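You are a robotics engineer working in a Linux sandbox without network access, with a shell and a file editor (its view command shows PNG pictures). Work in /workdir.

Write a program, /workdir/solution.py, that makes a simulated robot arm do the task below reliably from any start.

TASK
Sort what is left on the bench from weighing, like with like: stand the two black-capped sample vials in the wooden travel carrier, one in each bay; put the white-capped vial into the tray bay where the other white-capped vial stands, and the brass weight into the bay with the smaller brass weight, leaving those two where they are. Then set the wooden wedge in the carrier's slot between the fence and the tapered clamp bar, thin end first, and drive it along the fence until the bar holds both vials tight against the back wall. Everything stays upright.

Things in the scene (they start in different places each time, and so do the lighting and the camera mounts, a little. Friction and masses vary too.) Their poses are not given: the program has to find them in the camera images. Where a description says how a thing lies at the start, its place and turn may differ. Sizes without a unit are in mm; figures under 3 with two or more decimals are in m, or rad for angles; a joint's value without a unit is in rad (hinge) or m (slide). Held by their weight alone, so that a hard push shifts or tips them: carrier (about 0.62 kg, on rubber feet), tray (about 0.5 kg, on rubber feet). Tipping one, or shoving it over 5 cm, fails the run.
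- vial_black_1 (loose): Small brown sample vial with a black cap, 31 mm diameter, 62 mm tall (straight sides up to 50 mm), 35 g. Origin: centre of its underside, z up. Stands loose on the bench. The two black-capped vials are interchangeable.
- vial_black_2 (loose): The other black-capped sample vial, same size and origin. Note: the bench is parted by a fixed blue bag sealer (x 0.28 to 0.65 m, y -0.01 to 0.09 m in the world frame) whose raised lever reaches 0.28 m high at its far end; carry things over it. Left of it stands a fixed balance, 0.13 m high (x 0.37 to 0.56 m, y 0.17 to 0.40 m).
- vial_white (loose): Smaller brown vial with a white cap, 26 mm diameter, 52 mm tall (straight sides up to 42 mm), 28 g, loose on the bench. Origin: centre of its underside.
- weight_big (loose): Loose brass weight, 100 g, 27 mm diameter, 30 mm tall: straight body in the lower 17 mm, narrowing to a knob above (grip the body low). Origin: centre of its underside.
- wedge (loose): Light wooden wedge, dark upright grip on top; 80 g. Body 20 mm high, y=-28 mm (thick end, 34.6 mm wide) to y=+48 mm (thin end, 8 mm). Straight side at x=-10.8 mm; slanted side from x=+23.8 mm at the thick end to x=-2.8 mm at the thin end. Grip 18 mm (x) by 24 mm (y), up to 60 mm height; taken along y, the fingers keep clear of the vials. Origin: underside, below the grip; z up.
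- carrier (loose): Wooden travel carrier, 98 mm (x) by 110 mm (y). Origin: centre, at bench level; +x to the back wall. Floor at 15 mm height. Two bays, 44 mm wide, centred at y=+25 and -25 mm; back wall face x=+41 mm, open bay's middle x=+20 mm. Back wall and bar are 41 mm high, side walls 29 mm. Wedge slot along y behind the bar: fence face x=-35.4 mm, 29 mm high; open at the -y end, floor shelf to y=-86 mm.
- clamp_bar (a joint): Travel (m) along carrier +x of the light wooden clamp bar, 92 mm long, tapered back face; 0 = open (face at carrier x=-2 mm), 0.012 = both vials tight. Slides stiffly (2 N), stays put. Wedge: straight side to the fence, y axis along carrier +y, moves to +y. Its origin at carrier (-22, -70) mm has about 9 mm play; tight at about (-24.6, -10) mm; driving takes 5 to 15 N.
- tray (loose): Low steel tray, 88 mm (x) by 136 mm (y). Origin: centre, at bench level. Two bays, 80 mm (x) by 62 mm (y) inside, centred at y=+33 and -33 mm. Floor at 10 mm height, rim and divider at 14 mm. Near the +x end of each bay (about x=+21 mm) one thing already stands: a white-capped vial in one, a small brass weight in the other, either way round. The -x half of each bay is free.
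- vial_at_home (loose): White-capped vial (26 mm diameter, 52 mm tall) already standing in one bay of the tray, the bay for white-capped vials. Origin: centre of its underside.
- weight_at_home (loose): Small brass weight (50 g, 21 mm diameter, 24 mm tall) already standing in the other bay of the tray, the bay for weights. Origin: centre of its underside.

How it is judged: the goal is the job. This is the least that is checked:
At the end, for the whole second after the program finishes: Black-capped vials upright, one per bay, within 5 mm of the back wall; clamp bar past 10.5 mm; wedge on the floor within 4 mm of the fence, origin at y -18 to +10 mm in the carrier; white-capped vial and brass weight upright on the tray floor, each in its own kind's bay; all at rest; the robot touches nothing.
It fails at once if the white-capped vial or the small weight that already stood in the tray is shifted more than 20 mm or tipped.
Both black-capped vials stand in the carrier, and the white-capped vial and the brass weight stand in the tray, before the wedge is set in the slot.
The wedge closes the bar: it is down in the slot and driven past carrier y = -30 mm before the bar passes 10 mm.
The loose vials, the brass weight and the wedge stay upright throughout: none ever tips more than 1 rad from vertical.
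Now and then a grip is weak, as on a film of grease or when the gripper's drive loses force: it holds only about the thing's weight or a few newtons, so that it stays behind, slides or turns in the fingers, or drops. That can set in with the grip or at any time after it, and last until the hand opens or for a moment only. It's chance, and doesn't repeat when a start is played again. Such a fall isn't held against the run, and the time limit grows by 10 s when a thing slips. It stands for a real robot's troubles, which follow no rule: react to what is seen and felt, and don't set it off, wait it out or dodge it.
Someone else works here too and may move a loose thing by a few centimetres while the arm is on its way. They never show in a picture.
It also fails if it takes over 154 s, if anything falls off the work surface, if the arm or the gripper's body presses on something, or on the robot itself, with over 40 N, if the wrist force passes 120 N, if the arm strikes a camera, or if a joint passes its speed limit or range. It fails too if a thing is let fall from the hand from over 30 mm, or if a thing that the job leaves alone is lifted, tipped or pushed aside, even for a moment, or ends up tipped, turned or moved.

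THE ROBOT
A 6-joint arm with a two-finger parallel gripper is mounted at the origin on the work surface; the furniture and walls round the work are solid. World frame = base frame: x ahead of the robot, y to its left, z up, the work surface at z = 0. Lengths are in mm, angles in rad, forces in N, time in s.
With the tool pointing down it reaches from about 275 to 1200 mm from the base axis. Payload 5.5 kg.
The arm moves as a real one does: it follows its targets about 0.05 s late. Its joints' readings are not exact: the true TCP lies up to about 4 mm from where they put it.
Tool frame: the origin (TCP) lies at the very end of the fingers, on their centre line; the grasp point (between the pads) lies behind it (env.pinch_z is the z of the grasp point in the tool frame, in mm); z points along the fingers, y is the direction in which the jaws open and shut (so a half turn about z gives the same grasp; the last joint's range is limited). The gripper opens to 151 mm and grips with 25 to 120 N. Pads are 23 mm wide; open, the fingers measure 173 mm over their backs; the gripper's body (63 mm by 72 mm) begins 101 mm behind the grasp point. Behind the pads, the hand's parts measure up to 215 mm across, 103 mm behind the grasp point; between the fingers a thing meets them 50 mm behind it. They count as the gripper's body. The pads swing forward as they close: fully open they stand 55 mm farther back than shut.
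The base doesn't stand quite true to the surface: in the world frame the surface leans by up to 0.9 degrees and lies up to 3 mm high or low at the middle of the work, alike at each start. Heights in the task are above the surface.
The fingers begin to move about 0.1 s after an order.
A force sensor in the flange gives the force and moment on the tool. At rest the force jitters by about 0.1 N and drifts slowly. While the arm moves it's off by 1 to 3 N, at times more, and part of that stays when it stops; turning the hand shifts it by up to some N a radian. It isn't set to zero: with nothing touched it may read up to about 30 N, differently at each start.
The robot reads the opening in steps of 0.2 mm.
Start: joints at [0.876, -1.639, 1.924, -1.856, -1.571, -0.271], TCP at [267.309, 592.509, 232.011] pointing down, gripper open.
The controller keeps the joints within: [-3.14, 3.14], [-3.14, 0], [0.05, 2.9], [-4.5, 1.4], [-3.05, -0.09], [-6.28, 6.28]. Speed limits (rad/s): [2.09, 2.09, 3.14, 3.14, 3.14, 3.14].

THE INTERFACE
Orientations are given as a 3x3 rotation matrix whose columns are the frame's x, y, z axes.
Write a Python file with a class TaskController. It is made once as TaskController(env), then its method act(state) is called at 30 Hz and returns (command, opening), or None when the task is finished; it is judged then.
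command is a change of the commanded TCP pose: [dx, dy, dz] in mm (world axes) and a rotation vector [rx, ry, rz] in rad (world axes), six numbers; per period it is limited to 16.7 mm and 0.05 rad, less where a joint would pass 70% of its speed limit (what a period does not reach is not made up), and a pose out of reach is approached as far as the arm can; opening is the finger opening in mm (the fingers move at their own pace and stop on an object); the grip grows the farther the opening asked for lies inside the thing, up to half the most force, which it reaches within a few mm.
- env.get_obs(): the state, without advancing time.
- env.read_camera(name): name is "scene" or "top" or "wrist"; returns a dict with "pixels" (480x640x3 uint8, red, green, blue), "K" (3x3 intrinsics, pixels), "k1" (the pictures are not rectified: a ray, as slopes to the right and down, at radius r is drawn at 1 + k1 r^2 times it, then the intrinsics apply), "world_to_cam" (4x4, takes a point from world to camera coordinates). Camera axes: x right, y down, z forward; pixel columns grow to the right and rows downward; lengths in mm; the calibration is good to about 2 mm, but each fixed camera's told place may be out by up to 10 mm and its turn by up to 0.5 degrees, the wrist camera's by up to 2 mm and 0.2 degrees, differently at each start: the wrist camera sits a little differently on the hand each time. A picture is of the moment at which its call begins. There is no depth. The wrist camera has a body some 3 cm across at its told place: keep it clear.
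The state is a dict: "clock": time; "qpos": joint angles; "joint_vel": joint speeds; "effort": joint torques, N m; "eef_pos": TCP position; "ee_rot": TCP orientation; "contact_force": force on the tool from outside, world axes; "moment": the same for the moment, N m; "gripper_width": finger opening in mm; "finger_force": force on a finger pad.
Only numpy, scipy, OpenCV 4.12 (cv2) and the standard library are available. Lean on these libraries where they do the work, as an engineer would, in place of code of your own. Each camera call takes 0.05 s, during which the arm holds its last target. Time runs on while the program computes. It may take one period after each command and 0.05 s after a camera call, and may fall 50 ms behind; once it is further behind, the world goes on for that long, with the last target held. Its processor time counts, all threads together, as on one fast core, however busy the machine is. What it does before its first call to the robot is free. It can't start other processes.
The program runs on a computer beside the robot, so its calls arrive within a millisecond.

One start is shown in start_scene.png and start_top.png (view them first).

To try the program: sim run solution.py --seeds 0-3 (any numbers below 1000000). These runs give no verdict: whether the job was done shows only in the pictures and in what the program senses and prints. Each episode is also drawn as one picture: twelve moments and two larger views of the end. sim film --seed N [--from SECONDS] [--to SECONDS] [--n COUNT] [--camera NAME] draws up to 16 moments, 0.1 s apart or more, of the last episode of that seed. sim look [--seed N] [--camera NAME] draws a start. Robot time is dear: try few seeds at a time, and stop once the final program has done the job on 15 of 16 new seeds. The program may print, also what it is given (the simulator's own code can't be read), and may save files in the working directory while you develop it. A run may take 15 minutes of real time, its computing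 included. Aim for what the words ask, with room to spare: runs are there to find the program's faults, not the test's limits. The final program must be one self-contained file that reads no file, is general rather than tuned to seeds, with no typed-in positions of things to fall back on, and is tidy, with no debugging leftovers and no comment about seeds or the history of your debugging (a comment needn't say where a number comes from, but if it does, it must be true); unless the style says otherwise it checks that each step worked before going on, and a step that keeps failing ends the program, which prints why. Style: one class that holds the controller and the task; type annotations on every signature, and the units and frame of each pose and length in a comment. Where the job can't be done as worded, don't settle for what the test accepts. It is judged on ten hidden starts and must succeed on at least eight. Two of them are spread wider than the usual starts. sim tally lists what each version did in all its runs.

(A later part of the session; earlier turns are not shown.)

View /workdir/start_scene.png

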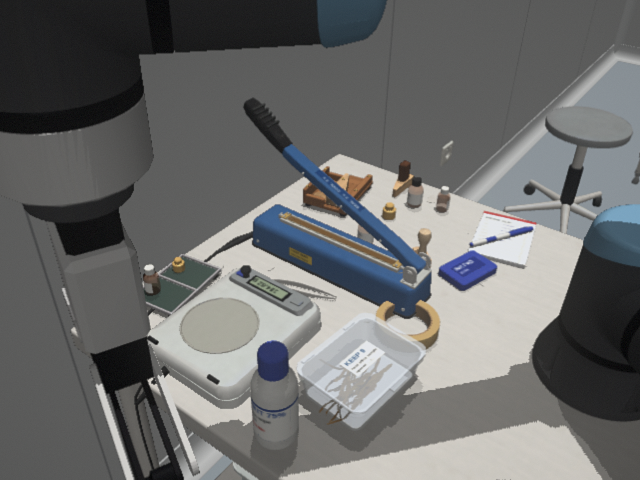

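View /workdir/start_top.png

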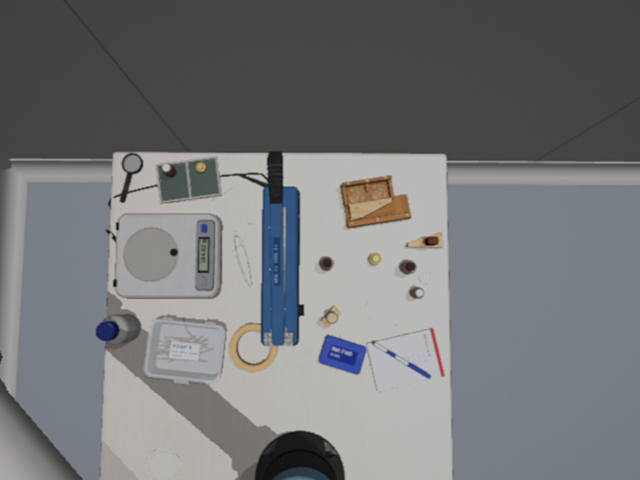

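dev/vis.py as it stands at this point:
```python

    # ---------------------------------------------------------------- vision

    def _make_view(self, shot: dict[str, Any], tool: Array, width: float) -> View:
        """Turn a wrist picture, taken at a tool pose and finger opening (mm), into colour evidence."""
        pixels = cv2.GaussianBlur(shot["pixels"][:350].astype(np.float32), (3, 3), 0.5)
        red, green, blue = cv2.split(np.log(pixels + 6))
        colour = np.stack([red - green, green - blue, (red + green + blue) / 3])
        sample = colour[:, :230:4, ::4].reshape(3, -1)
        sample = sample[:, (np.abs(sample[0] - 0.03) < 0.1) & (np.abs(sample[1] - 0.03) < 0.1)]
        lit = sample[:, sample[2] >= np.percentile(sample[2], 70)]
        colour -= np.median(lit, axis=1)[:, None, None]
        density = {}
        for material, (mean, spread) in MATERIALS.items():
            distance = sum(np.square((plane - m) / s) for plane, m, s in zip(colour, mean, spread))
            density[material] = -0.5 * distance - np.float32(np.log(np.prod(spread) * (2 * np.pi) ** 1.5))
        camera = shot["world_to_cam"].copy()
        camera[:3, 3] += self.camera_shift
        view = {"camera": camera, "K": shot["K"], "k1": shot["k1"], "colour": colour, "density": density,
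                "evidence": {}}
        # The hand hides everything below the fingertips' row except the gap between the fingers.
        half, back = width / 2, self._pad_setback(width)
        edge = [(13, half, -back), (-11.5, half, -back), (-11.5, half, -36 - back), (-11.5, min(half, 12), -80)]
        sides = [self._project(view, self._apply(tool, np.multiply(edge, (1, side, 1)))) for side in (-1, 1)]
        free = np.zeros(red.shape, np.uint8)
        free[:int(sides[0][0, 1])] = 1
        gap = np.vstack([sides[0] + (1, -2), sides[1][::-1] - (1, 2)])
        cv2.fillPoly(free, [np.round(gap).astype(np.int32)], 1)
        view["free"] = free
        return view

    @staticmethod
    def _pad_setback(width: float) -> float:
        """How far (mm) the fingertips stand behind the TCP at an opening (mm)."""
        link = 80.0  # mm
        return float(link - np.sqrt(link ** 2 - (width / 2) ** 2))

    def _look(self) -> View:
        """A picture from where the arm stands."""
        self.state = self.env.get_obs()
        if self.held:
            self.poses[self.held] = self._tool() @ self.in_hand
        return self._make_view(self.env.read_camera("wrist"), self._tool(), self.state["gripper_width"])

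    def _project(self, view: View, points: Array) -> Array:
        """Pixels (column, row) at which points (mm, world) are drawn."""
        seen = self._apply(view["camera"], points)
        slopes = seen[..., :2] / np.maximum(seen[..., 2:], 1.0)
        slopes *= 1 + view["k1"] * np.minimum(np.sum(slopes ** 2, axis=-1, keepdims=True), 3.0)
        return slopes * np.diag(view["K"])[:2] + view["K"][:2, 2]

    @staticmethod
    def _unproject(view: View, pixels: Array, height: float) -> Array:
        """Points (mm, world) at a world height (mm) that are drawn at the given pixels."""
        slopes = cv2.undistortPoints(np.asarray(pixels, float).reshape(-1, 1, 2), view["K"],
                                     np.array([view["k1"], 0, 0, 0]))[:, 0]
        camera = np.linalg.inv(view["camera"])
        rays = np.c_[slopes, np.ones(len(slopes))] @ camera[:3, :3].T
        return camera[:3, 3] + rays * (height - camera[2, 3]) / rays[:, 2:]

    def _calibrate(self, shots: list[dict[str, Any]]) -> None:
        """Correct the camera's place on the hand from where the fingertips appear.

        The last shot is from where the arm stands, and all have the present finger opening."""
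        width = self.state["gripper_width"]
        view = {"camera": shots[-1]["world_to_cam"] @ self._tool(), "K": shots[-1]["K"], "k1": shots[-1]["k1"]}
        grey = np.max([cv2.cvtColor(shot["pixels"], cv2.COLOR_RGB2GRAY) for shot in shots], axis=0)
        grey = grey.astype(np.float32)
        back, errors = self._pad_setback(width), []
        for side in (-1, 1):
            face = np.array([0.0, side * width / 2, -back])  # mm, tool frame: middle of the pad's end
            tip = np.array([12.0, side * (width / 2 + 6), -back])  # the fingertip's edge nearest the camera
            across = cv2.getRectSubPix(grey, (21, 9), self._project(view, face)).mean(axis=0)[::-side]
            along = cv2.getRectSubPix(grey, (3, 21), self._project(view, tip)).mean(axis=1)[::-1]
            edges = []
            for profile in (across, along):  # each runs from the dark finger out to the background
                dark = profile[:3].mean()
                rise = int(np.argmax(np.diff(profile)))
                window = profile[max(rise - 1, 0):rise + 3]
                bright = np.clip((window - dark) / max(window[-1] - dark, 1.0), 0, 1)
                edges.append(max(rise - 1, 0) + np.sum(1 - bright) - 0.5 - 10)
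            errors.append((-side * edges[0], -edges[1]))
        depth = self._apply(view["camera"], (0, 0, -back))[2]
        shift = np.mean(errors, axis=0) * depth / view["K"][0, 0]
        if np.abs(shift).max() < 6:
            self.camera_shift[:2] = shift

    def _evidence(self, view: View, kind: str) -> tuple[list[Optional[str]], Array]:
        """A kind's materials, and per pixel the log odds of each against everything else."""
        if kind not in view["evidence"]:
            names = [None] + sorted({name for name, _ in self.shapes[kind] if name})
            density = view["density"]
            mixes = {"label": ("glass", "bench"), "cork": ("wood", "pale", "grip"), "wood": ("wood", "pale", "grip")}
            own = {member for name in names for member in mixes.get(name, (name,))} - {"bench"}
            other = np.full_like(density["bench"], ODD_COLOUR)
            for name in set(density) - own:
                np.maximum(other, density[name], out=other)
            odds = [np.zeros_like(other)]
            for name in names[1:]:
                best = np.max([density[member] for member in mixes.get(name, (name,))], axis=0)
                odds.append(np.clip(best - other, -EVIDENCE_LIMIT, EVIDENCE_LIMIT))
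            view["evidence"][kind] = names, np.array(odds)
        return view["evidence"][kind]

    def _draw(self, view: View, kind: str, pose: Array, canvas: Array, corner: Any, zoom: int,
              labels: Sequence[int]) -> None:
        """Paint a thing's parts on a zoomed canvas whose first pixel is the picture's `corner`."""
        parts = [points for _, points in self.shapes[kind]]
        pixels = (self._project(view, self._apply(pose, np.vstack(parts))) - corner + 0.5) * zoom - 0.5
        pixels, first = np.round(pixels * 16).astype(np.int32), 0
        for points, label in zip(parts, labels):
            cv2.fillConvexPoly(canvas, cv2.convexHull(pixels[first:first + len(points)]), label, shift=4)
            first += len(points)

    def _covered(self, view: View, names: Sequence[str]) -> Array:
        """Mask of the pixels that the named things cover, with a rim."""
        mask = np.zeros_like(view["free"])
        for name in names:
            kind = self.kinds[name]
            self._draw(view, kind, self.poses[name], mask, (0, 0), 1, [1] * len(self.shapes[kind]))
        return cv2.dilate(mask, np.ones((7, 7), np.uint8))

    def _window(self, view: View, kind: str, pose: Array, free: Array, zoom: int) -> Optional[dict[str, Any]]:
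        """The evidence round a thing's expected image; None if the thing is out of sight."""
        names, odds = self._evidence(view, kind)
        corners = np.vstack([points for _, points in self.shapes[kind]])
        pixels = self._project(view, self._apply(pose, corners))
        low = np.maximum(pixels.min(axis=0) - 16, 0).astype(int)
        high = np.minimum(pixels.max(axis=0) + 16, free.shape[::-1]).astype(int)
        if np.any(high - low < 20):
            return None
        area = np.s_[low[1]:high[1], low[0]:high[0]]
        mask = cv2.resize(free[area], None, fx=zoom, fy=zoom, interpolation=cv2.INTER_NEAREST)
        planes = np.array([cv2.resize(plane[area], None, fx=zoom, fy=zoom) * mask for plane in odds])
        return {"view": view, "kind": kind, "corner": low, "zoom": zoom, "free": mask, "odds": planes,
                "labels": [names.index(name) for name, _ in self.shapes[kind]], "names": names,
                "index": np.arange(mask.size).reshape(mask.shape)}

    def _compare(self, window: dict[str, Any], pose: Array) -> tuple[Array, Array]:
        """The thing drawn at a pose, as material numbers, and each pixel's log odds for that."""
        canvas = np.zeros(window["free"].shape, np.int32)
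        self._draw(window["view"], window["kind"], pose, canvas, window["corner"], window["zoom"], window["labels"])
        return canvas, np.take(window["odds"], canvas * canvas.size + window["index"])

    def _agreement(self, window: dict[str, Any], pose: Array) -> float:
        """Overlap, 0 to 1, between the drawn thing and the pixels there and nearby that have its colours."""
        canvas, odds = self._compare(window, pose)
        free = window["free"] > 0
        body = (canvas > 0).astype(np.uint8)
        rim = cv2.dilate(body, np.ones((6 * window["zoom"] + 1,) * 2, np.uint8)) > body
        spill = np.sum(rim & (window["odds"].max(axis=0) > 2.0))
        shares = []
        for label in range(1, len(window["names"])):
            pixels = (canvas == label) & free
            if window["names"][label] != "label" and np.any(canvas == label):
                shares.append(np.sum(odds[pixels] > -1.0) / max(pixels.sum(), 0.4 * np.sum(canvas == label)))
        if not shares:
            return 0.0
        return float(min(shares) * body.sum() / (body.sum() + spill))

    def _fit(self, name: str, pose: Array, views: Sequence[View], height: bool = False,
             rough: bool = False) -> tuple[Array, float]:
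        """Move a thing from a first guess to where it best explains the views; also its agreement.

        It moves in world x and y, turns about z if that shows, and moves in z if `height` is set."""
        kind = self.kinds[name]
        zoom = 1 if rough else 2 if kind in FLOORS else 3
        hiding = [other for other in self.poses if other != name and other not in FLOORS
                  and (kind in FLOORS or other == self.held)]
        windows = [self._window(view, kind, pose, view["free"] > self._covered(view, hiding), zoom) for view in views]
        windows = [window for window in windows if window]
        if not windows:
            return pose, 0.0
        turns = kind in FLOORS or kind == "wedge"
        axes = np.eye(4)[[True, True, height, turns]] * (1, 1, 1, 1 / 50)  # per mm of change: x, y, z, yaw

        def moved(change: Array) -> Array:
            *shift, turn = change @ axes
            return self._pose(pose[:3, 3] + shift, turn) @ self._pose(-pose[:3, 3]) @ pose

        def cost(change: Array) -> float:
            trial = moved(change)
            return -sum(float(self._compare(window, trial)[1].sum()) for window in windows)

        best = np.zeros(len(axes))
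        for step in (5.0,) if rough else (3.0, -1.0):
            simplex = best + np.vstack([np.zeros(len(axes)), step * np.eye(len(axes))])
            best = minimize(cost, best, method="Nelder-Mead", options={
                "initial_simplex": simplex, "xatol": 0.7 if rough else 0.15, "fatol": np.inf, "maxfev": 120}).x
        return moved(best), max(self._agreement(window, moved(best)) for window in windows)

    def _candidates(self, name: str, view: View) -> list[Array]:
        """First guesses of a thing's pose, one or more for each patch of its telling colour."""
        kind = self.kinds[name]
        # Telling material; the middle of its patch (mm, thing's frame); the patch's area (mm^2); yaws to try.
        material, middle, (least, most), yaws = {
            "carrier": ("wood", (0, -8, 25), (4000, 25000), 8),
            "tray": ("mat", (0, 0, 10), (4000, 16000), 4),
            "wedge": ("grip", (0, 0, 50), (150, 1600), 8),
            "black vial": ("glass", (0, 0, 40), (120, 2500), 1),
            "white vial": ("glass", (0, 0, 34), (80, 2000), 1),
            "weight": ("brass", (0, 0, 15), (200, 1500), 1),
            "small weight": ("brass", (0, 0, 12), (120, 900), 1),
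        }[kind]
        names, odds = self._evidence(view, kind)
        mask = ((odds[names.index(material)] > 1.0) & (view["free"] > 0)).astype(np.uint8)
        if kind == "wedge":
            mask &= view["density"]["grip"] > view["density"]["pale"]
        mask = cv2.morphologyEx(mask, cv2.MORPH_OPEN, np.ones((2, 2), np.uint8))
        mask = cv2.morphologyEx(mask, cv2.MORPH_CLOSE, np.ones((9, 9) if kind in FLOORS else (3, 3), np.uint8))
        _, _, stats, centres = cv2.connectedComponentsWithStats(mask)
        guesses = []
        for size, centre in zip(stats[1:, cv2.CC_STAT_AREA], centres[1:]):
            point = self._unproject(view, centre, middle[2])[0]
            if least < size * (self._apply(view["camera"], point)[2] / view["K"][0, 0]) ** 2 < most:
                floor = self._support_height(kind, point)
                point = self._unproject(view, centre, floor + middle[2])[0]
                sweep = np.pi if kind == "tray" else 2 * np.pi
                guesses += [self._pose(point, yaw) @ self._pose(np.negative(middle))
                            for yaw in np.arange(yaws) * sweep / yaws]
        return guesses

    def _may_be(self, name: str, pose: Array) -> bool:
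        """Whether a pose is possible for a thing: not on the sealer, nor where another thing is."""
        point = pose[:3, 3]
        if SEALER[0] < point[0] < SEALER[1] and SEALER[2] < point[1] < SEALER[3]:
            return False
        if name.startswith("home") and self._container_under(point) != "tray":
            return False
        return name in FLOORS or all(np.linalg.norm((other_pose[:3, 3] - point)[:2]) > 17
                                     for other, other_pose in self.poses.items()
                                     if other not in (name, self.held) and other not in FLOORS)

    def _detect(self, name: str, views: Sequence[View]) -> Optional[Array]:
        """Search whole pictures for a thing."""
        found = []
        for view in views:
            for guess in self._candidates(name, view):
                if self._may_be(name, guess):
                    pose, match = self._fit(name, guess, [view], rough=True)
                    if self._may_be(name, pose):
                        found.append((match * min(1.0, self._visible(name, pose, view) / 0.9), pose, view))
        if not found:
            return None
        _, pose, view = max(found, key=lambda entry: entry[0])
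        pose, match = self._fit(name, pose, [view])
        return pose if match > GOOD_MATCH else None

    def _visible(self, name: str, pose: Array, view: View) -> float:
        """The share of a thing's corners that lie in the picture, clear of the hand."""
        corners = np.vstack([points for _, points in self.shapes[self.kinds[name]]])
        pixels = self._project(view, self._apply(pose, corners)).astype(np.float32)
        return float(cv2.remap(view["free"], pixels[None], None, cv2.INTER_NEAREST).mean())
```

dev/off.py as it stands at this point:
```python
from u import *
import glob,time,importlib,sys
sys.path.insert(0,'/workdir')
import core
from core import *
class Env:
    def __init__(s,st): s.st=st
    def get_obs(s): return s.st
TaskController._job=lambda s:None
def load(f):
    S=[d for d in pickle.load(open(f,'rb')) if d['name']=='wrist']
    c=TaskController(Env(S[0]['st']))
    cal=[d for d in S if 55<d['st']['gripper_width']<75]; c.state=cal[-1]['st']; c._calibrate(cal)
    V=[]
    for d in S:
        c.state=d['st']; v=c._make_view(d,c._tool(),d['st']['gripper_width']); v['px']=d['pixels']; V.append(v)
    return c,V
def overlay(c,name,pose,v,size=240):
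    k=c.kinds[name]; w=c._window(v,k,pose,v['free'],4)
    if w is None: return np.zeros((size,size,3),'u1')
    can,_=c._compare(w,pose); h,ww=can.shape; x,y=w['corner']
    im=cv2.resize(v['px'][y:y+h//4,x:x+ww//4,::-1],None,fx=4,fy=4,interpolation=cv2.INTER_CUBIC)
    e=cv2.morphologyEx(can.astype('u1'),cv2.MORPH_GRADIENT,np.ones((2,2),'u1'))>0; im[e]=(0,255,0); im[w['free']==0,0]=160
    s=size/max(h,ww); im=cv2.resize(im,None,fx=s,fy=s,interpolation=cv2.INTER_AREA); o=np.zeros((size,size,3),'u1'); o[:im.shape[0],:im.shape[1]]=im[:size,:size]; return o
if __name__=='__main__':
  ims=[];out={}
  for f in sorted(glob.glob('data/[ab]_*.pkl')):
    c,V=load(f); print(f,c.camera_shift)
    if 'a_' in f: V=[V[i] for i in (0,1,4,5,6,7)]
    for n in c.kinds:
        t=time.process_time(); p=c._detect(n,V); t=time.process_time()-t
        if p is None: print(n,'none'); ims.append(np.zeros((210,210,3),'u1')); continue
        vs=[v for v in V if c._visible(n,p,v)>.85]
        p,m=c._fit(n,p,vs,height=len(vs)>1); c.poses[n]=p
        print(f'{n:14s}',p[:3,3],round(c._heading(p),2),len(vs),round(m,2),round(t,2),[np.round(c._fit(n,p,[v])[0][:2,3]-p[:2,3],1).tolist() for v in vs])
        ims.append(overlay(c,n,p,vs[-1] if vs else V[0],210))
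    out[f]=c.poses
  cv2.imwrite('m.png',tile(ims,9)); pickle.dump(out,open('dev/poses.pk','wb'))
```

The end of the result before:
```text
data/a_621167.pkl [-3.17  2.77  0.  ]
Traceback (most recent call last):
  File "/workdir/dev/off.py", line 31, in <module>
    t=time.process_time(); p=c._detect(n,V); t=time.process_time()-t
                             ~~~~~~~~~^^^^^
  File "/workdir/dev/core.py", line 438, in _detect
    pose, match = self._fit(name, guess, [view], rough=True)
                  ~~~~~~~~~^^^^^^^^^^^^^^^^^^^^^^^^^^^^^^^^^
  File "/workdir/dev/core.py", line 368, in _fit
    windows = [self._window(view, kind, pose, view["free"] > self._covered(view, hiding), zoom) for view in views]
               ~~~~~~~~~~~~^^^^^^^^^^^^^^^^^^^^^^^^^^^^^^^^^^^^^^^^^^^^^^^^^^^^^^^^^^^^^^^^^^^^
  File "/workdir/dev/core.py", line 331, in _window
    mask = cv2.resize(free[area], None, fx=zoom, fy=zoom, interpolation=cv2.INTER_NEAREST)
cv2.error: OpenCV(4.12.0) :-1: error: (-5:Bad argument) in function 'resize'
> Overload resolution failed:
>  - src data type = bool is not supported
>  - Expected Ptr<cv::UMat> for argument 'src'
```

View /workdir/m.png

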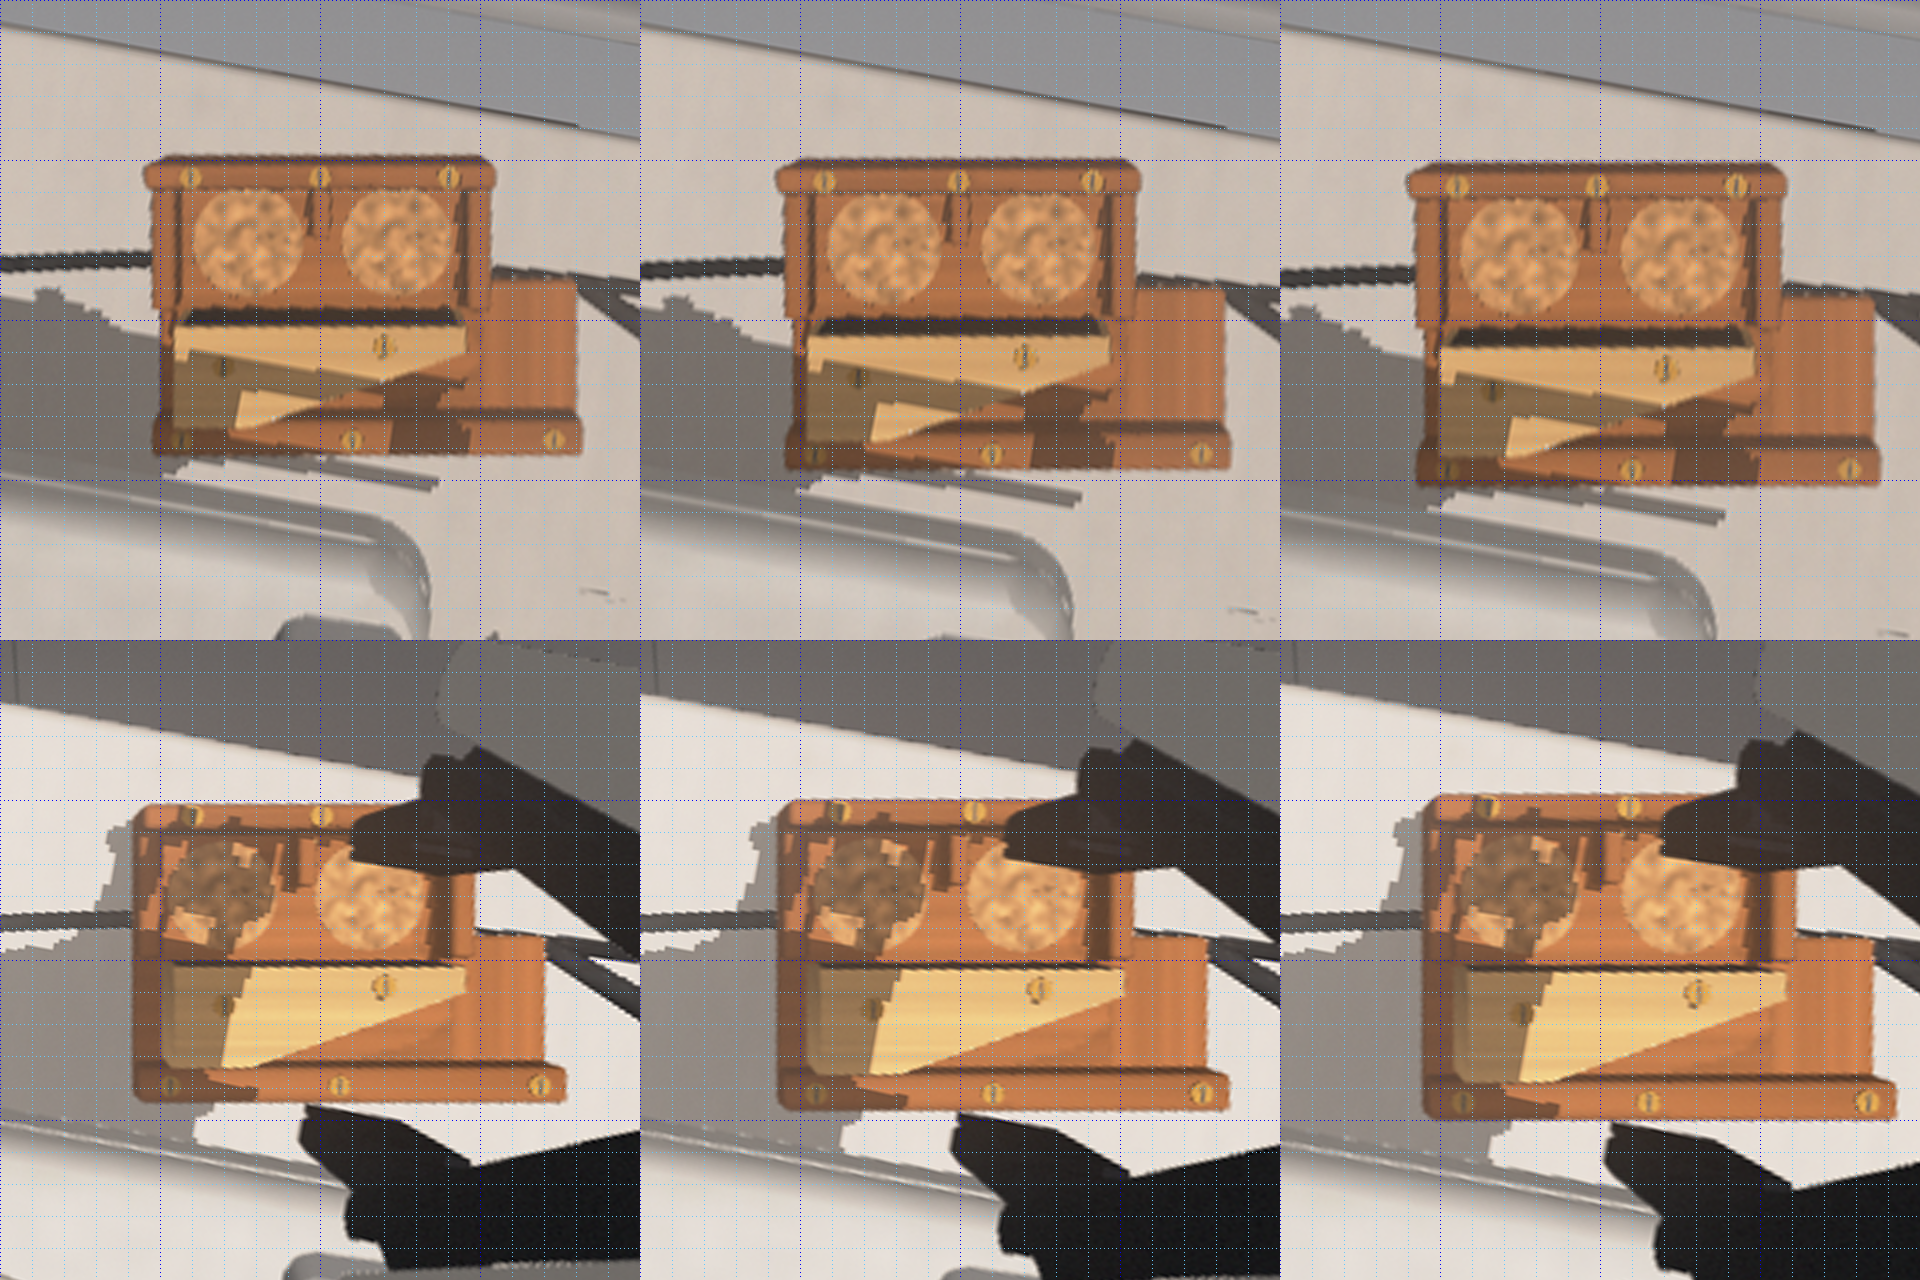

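```bash
cd /workdir; mv solution.py dev/head.py; sed -i 's/cv2.resize(free\[area\], None/cv2.resize(free[area].astype(np.uint8), None/' dev/vis.py; cat dev/head.py dev/vis.py > dev/core.py; rm m.png; python3 dev/off.py
```

View /workdir/m.png

```text
data/a_621167.pkl [-3.17  2.77  0.  ]
carrier        [624.03 224.1   -3.82] 0.17 3 0.79 0.22 [[-1.4, -0.8], [-2.3, -0.9], [-0.2, 7.8]]
tray none
home vial none
home weight none
black vial 1   [553.73 -65.45  -3.92] 0.0 4 0.89 0.12 [[-26.0, 21.1], [-2.3, 0.2], [-0.9, 0.1], [0.4, 0.1]]
black vial 2   [ 513.38 -205.53   -0.8 ] 0.0 5 0.89 0.08 [[-1.9, -2.3], [-1.8, 0.4], [-0.1, 0.4], [0.4, 0.3], [-0.3, -0.5]]
weight none
white vial     [ 624.9  -188.23   13.62] 0.0 4 0.7 0.08 [[-1.4, -3.8], [-1.1, 0.7], [0.3, 0.5], [1.2, -0.0]]
wedge          [652.78 232.83  13.02] 3.11 3 0.5 0.12 [[-6.4, -0.4], [-5.2, 0.6], [2.8, -1.0]]
data/b_14589.pkl [-1.31  2.83  0.  ]
carrier        [ 619.77 -240.5    -5.57] -0.17 2 0.96 0.19 [[-0.2, 0.3], [0.1, -0.2]]
tray           [627.61 198.61   0.  ] -0.18 1 0.84 0.06 [[0.0, 0.0]]
home vial      [654.37 228.34  10.  ] 0.0 1 0.78 0.02 [[-0.0, -0.1]]
home weight    [642.36 159.49  10.  ] 0.0 1 0.93 0.02 [[0.0, 0.0]]
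black vial 1   [571.32 -88.39   1.14] 0.0 3 0.9 0.05 [[-1.2, -0.7], [0.2, 1.8], [17.7, -7.3]]
black vial 2   [586.31 -91.17 -12.28] 0.0 3 0.94 0.03 [[-19.5, -9.1], [-14.3, 8.0], [0.3, -0.0]]
weight         [ 519.87 -180.2    -1.75] 0.0 3 0.91 0.02 [[-0.5, 0.0], [0.6, -0.0], [-1.1, 0.2]]
white vial     [ 432.74 -154.69   -1.33] 0.0 2 0.78 0.03 [[-0.8, 0.0], [0.2, -0.2]]
wedge          [ 450.21 -248.64  -12.78] 0.29 2 0.89 0.21 [[-2.8, 0.2], [0.4, -0.2]]
data/b_19048.pkl [-2.23  2.1   0.  ]
carrier        [627.22 203.62   0.  ] -0.11 1 0.92 0.1 [[0.0, 0.0]]
tray           [ 617.07 -154.59   -3.84] -3.01 2 0.86 0.09 [[0.0, 0.1], [-0.2, -0.1]]
home vial      [ 641.72 -186.85    2.08] 0.0 2 0.88 0.02 [[0.9, 0.5], [-0.1, -0.1]]
home weight    [ 633.95 -119.75   16.09] 0.0 3 0.87 0.02 [[-0.8, -11.2], [-1.1, 0.2], [0.5, -0.2]]
black vial 1   [ 408.39 -149.46   -3.18] 0.0 2 0.9 0.04 [[-1.4, 0.0], [0.3, 0.2]]
black vial 2   [ 471.   -129.63   -3.9 ] 0.0 2 0.89 0.03 [[-1.8, 0.5], [0.3, 0.4]]
weight         [ 363.09 -291.45    0.  ] 0.0 1 0.73 0.02 [[0.0, 0.0]]
white vial     [471.45 -72.59   0.24] 0.0 2 0.81 0.02 [[-0.9, -0.0], [0.3, 0.4]]
wedge          [ 441.95 -236.29  -11.74] -0.3 2 0.9 0.29 [[-2.4, 0.4], [0.5, 0.0]]
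data/b_26286.pkl [-1.24  2.    0.  ]
carrier        [ 636.67 -114.03    0.  ] -0.05 1 0.94 0.3 [[0.0, 0.0]]
tray none
home vial none
home weight none
black vial 1   [ 547.46 -239.61   -3.71] 0.0 2 0.89 0.05 [[-1.1, 0.3], [0.9, -0.2]]
black vial 2   [ 445.37 -287.27   -5.17] 0.0 2 0.89 0.04 [[-1.8, 0.1], [0.5, -0.2]]
weight         [ 404.43 -158.17  -11.42] 0.0 2 0.95 0.02 [[-1.6, -0.4], [0.8, -0.2]]
white vial     [ 376.51 -255.6     0.  ] 0.0 1 0.79 0.03 [[0.0, 0.0]]
wedge          [ 658.54 -125.29    0.  ] -0.44 1 0.06 0.34 [[-3.0, 1.6]]
data/b_5632.pkl [-1.66  2.85  0.  ]
carrier        [620.35 -92.14  -4.19] -0.19 3 0.94 0.28 [[-2.6, -13.1], [-0.3, -0.0], [0.1, 0.4]]
tray           [623.66 243.32   0.  ] 2.99 1 0.85 0.06 [[0.0, 0.0]]
home vial none
home weight    [639.42 207.3   10.  ] 0.0 1 0.97 0.02 [[0.0, 0.0]]
black vial 1   [494.25 -71.95  -5.92] 0.0 2 0.85 0.04 [[-1.5, 0.1], [0.4, 0.1]]
black vial 2   [ 373.77 -233.73    0.  ] 0.0 1 0.88 0.02 [[-0.0, -0.2]]
weight         [ 449.5  -236.09  -13.14] 0.0 2 0.96 0.02 [[-2.2, -0.1], [0.3, -0.0]]
white vial     [ 406.14 -152.44   -0.15] 0.0 2 0.86 0.03 [[-0.8, -0.2], [0.3, -0.1]]
wedge          [ 531.77 -250.71   -7.03] -0.26 2 0.86 0.26 [[-1.6, -0.4], [1.0, -0.1]]
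data/b_8426.pkl [-1.74  0.66  0.  ]
carrier        [ 601.1  -200.78   -6.96] -0.17 2 0.95 0.2 [[0.0, 0.6], [0.1, -0.1]]
tray           [629.93 185.91   0.  ] -0.14 1 0.81 0.06 [[0.0, 0.0]]
home vial      [658.15 214.61  10.  ] 0.0 1 0.76 0.02 [[0.0, 0.0]]
home weight    [649.11 152.38  25.8 ] 0.0 2 0.91 0.02 [[0.3, -0.7], [-0.2, 0.1]]
black vial 1   [ 370.1  -209.57  -13.15] 0.0 2 0.96 0.07 [[-1.5, 0.1], [0.5, 0.1]]
black vial 2   [594.59 -80.03   0.8 ] 0.0 3 0.9 0.05 [[-0.3, -0.8], [-0.7, 0.8], [0.3, -0.1]]
weight         [ 449.1  -284.72  -43.31] 0.0 2 0.9 0.02 [[-6.4, 3.1], [0.4, -0.0]]
white vial     [ 359.12 -266.96    0.  ] 0.0 1 0.78 0.05 [[0.0, 0.0]]
wedge          [ 587.99 -202.83   52.69] -0.15 2 0.71 0.11 [[1.4, -2.6], [0.4, -0.5]]
```

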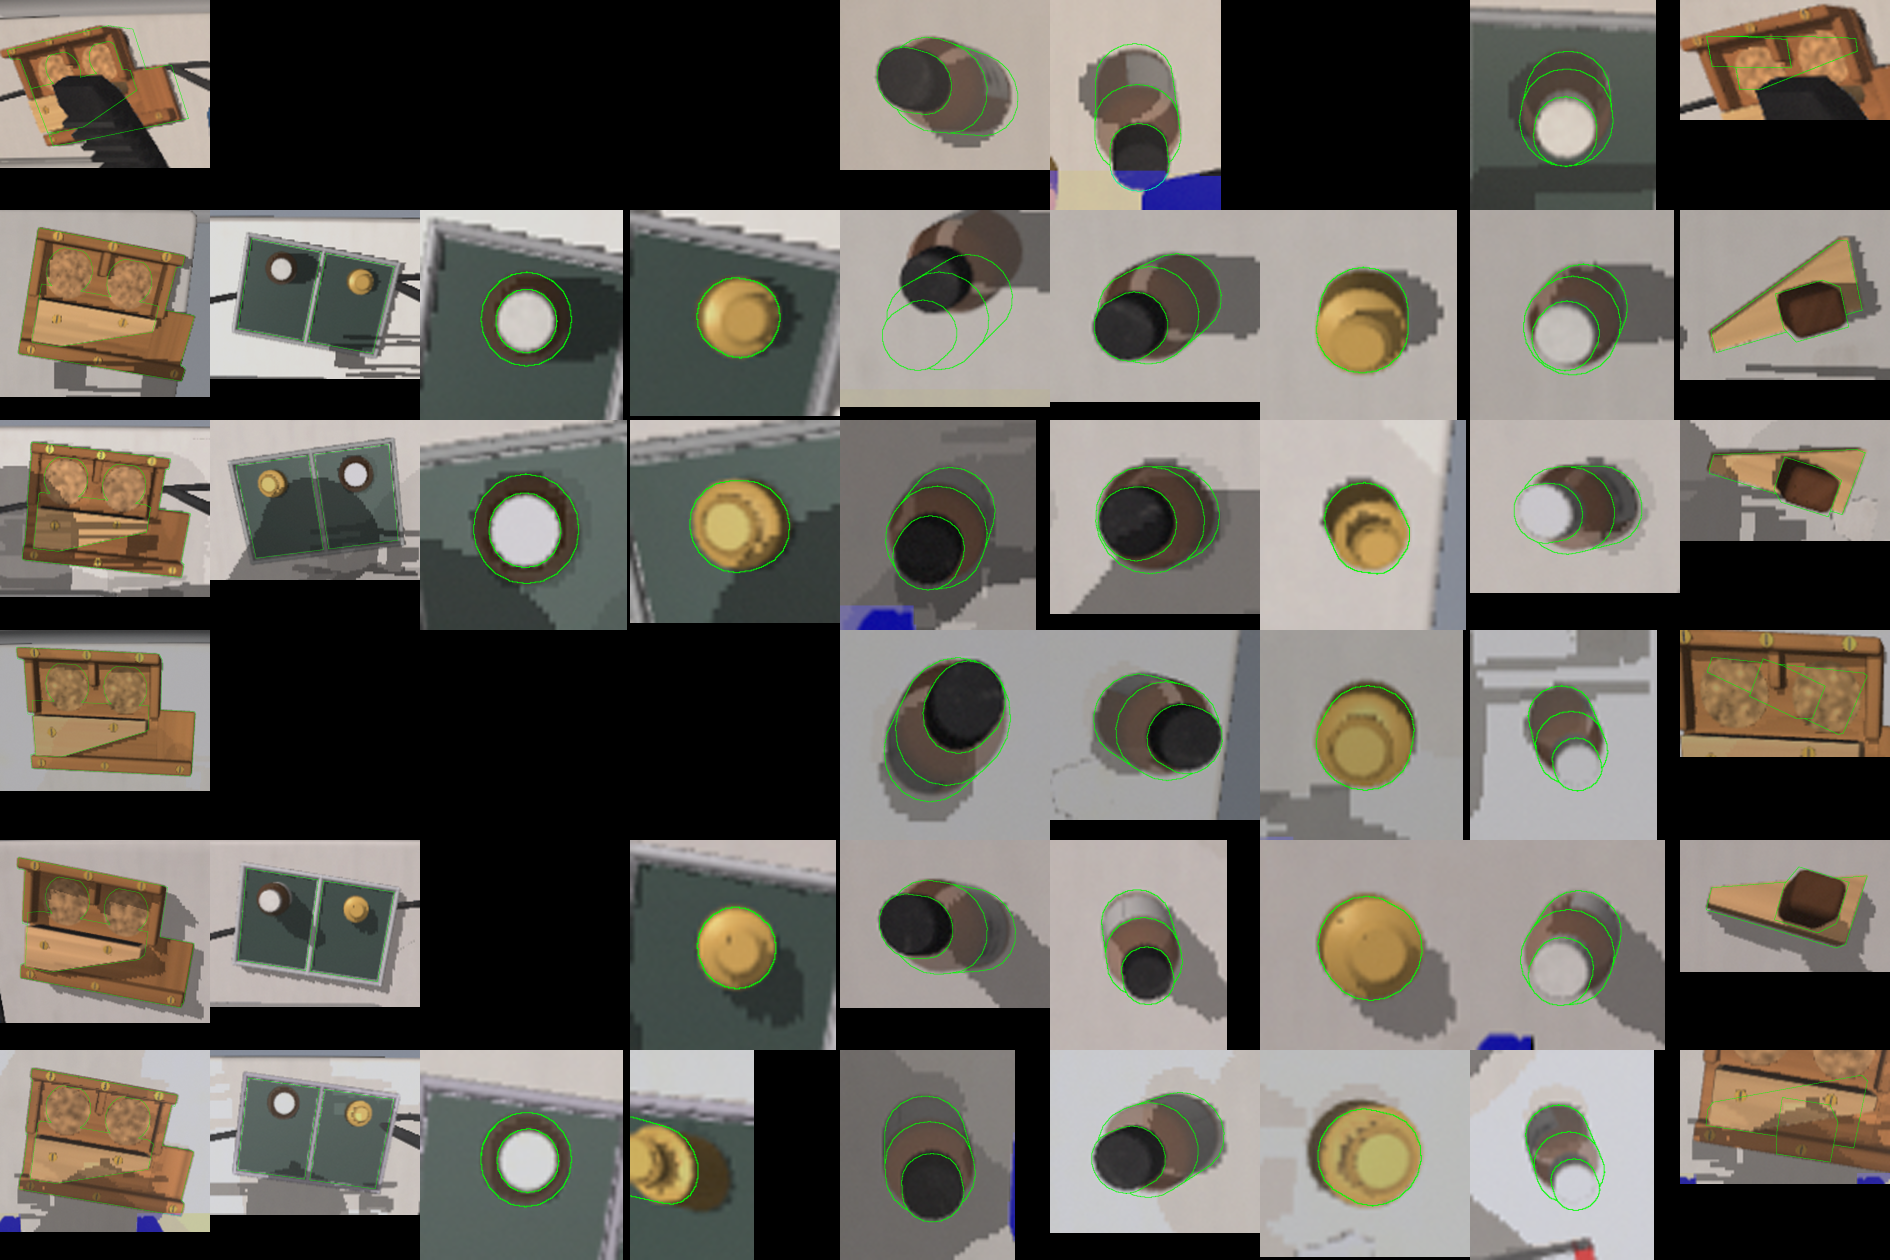

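```bash
cd /workdir; cat > dev/stats.py <<'E'
from off import *
import collections
D=collections.defaultdict(list)
core.GOOD_MATCH=.3
for fi,f in enumerate(sorted(glob.glob('data/[ab]_*.pkl'))):
    c,V=load(f)
    if 'a_' in f: V=[V[i] for i in (0,1,4,5,6,7)]
    for n in c.kinds:
        p=c._detect(n,V)
        if p is None or (n in('wedge','white vial') and c._container_under(p[:3,3])): print(f,n,'miss'); continue
        c.poses[n]=p
    for n,p in c.poses.items():
        k=c.kinds[n]
        for v in V:
            if c._visible(n,p,v)<.9 or np.linalg.norm(np.linalg.inv(v['camera'])[:2,3]-p[:2,3])>190: continue
            q,m=c._fit(n,p,[v])
            if np.linalg.norm(q[:3,3]-p[:3,3])>4: continue
            can=np.zeros(v['free'].shape,'u1'); parts=c.shapes[k]; names=[a for a,_ in parts]
            if k=='carrier': names=['wood','wood','cork','cork','wood','wood','wood','wood',None,'bar']
            u=sorted(set(map(str,names))); c._draw(v,k,q,can,(0,0),1,[u.index(str(a))+1 for a in names])
            free=v['free']>c._covered(v,[o for o in c.poses if o!=n and o not in FLOORS])
            for i,a in enumerate(u):
                mk=cv2.erode((can==i+1).astype('u1'),np.ones((3,3),'u1'))&free
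                x=v['colour'][:,mk>0].T
                if len(x): D[a+('_home' if n=='home vial' and a=='glass' else '')].append(np.c_[x,np.full(len(x),fi)][np.random.permutation(len(x))[:400]])
            if k in GRASPS:
                mk=(cv2.dilate(can,np.ones((21,21),'u1'))>0)&(cv2.dilate(can,np.ones((7,7),'u1'))==0)&free
                x=v['colour'][:,mk].T; D['bench'].append(np.c_[x,np.full(len(x),fi)][np.random.permutation(len(x))[:400]])
ims=[]
cols=[(0,0,255),(0,160,0),(255,0,0),(0,160,200),(200,0,200),(0,0,0)]
for a in sorted(D):
    if a in('None','label'): continue
    x=np.vstack(D[a]); print(a,len(x),np.percentile(x[:,:3],[2,16,50,84,98],axis=0).T.round(2).tolist())
    im=np.full((300,900,3),255,'u1')
    X=lambda v:((v+.3)*300).astype(int).clip(0,299); L=lambda v:((.5-v)*100).astype(int).clip(0,299)
    for j in range(3):
        im[:,j*300]=0
        for g in np.arange(-.2,.7,.1): im[:,j*300+X(np.array(g))]=225 if abs(g)>.01 else 150
    for g in (0,-1,-2): im[L(np.array(g)),300:]=200
    for g in np.arange(-.2,.7,.1): im[299-X(np.array(g)),:300]=225 if abs(g)>.01 else 150
    C=np.array(cols)[x[:,3].astype(int)%6]
    im[299-X(x[:,1]),X(x[:,0])]=C; im[L(x[:,2]),300+X(x[:,0])]=C; im[L(x[:,2]),600+X(x[:,1])]=C
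    cv2.putText(im,a,(5,20),0,.7,(0,0,0),2); im[-1]=0; ims.append(im)
cv2.imwrite('m.png',tile(ims,2)); pickle.dump(dict(D),open('dev/col.pk','wb'))
E
python3 dev/stats.py
```

View /workdir/m.png

```text
data/a_621167.pkl home vial miss
data/a_621167.pkl home weight miss
data/a_621167.pkl weight miss
data/a_621167.pkl wedge miss
data/b_26286.pkl home vial miss
data/b_26286.pkl wedge miss
data/b_5632.pkl home vial miss
data/b_8426.pkl wedge miss
bar 4000 [[0.15, 0.18, 0.21, 0.24, 0.26], [0.25, 0.31, 0.33, 0.34, 0.48], [-1.04, -0.6, -0.25, -0.14, -0.1]]
bench 20000 [[-0.15, -0.01, 0.0, 0.01, 0.04], [-0.02, -0.0, 0.0, 0.02, 0.04], [-0.93, -0.55, -0.01, 0.0, 0.02]]
black 6521 [[-0.05, -0.01, 0.0, 0.03, 0.07], [-0.09, -0.05, -0.02, 0.0, 0.03], [-2.03, -1.73, -1.34, -0.97, -0.79]]
brass 5230 [[0.03, 0.15, 0.18, 0.2, 0.21], [0.33, 0.47, 0.52, 0.56, 0.58], [-1.06, -0.68, -0.38, -0.23, -0.13]]
cork 4000 [[0.21, 0.24, 0.25, 0.28, 0.32], [0.29, 0.31, 0.34, 0.37, 0.42], [-0.92, -0.63, -0.45, -0.31, -0.21]]
glass 7381 [[0.05, 0.11, 0.17, 0.23, 0.26], [0.03, 0.06, 0.11, 0.15, 0.18], [-1.15, -1.03, -0.78, -0.6, -0.3]]
glass_home 640 [[0.04, 0.14, 0.18, 0.24, 0.3], [0.09, 0.13, 0.17, 0.24, 0.3], [-1.58, -1.5, -1.16, -1.05, -0.94]]
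grip 2399 [[0.02, 0.26, 0.35, 0.39, 0.41], [0.01, 0.18, 0.28, 0.32, 0.35], [-1.88, -1.62, -1.18, -1.02, -0.23]]
mat 3200 [[-0.21, -0.18, -0.14, -0.01, 0.01], [-0.07, -0.0, 0.02, 0.04, 0.06], [-1.37, -1.04, -0.74, -0.28, 0.02]]
pale 2400 [[0.11, 0.18, 0.21, 0.22, 0.22], [0.13, 0.29, 0.32, 0.33, 0.34], [-1.05, -0.72, -0.24, -0.14, -0.1]]
white 3060 [[-0.03, -0.02, -0.01, -0.0, 0.01], [-0.05, -0.04, -0.0, 0.0, 0.01], [-0.7, -0.14, 0.04, 0.09, 0.13]]
wood 4000 [[0.17, 0.29, 0.34, 0.36, 0.38], [0.17, 0.29, 0.41, 0.45, 0.55], [-1.39, -0.97, -0.62, -0.5, -0.4]]
```

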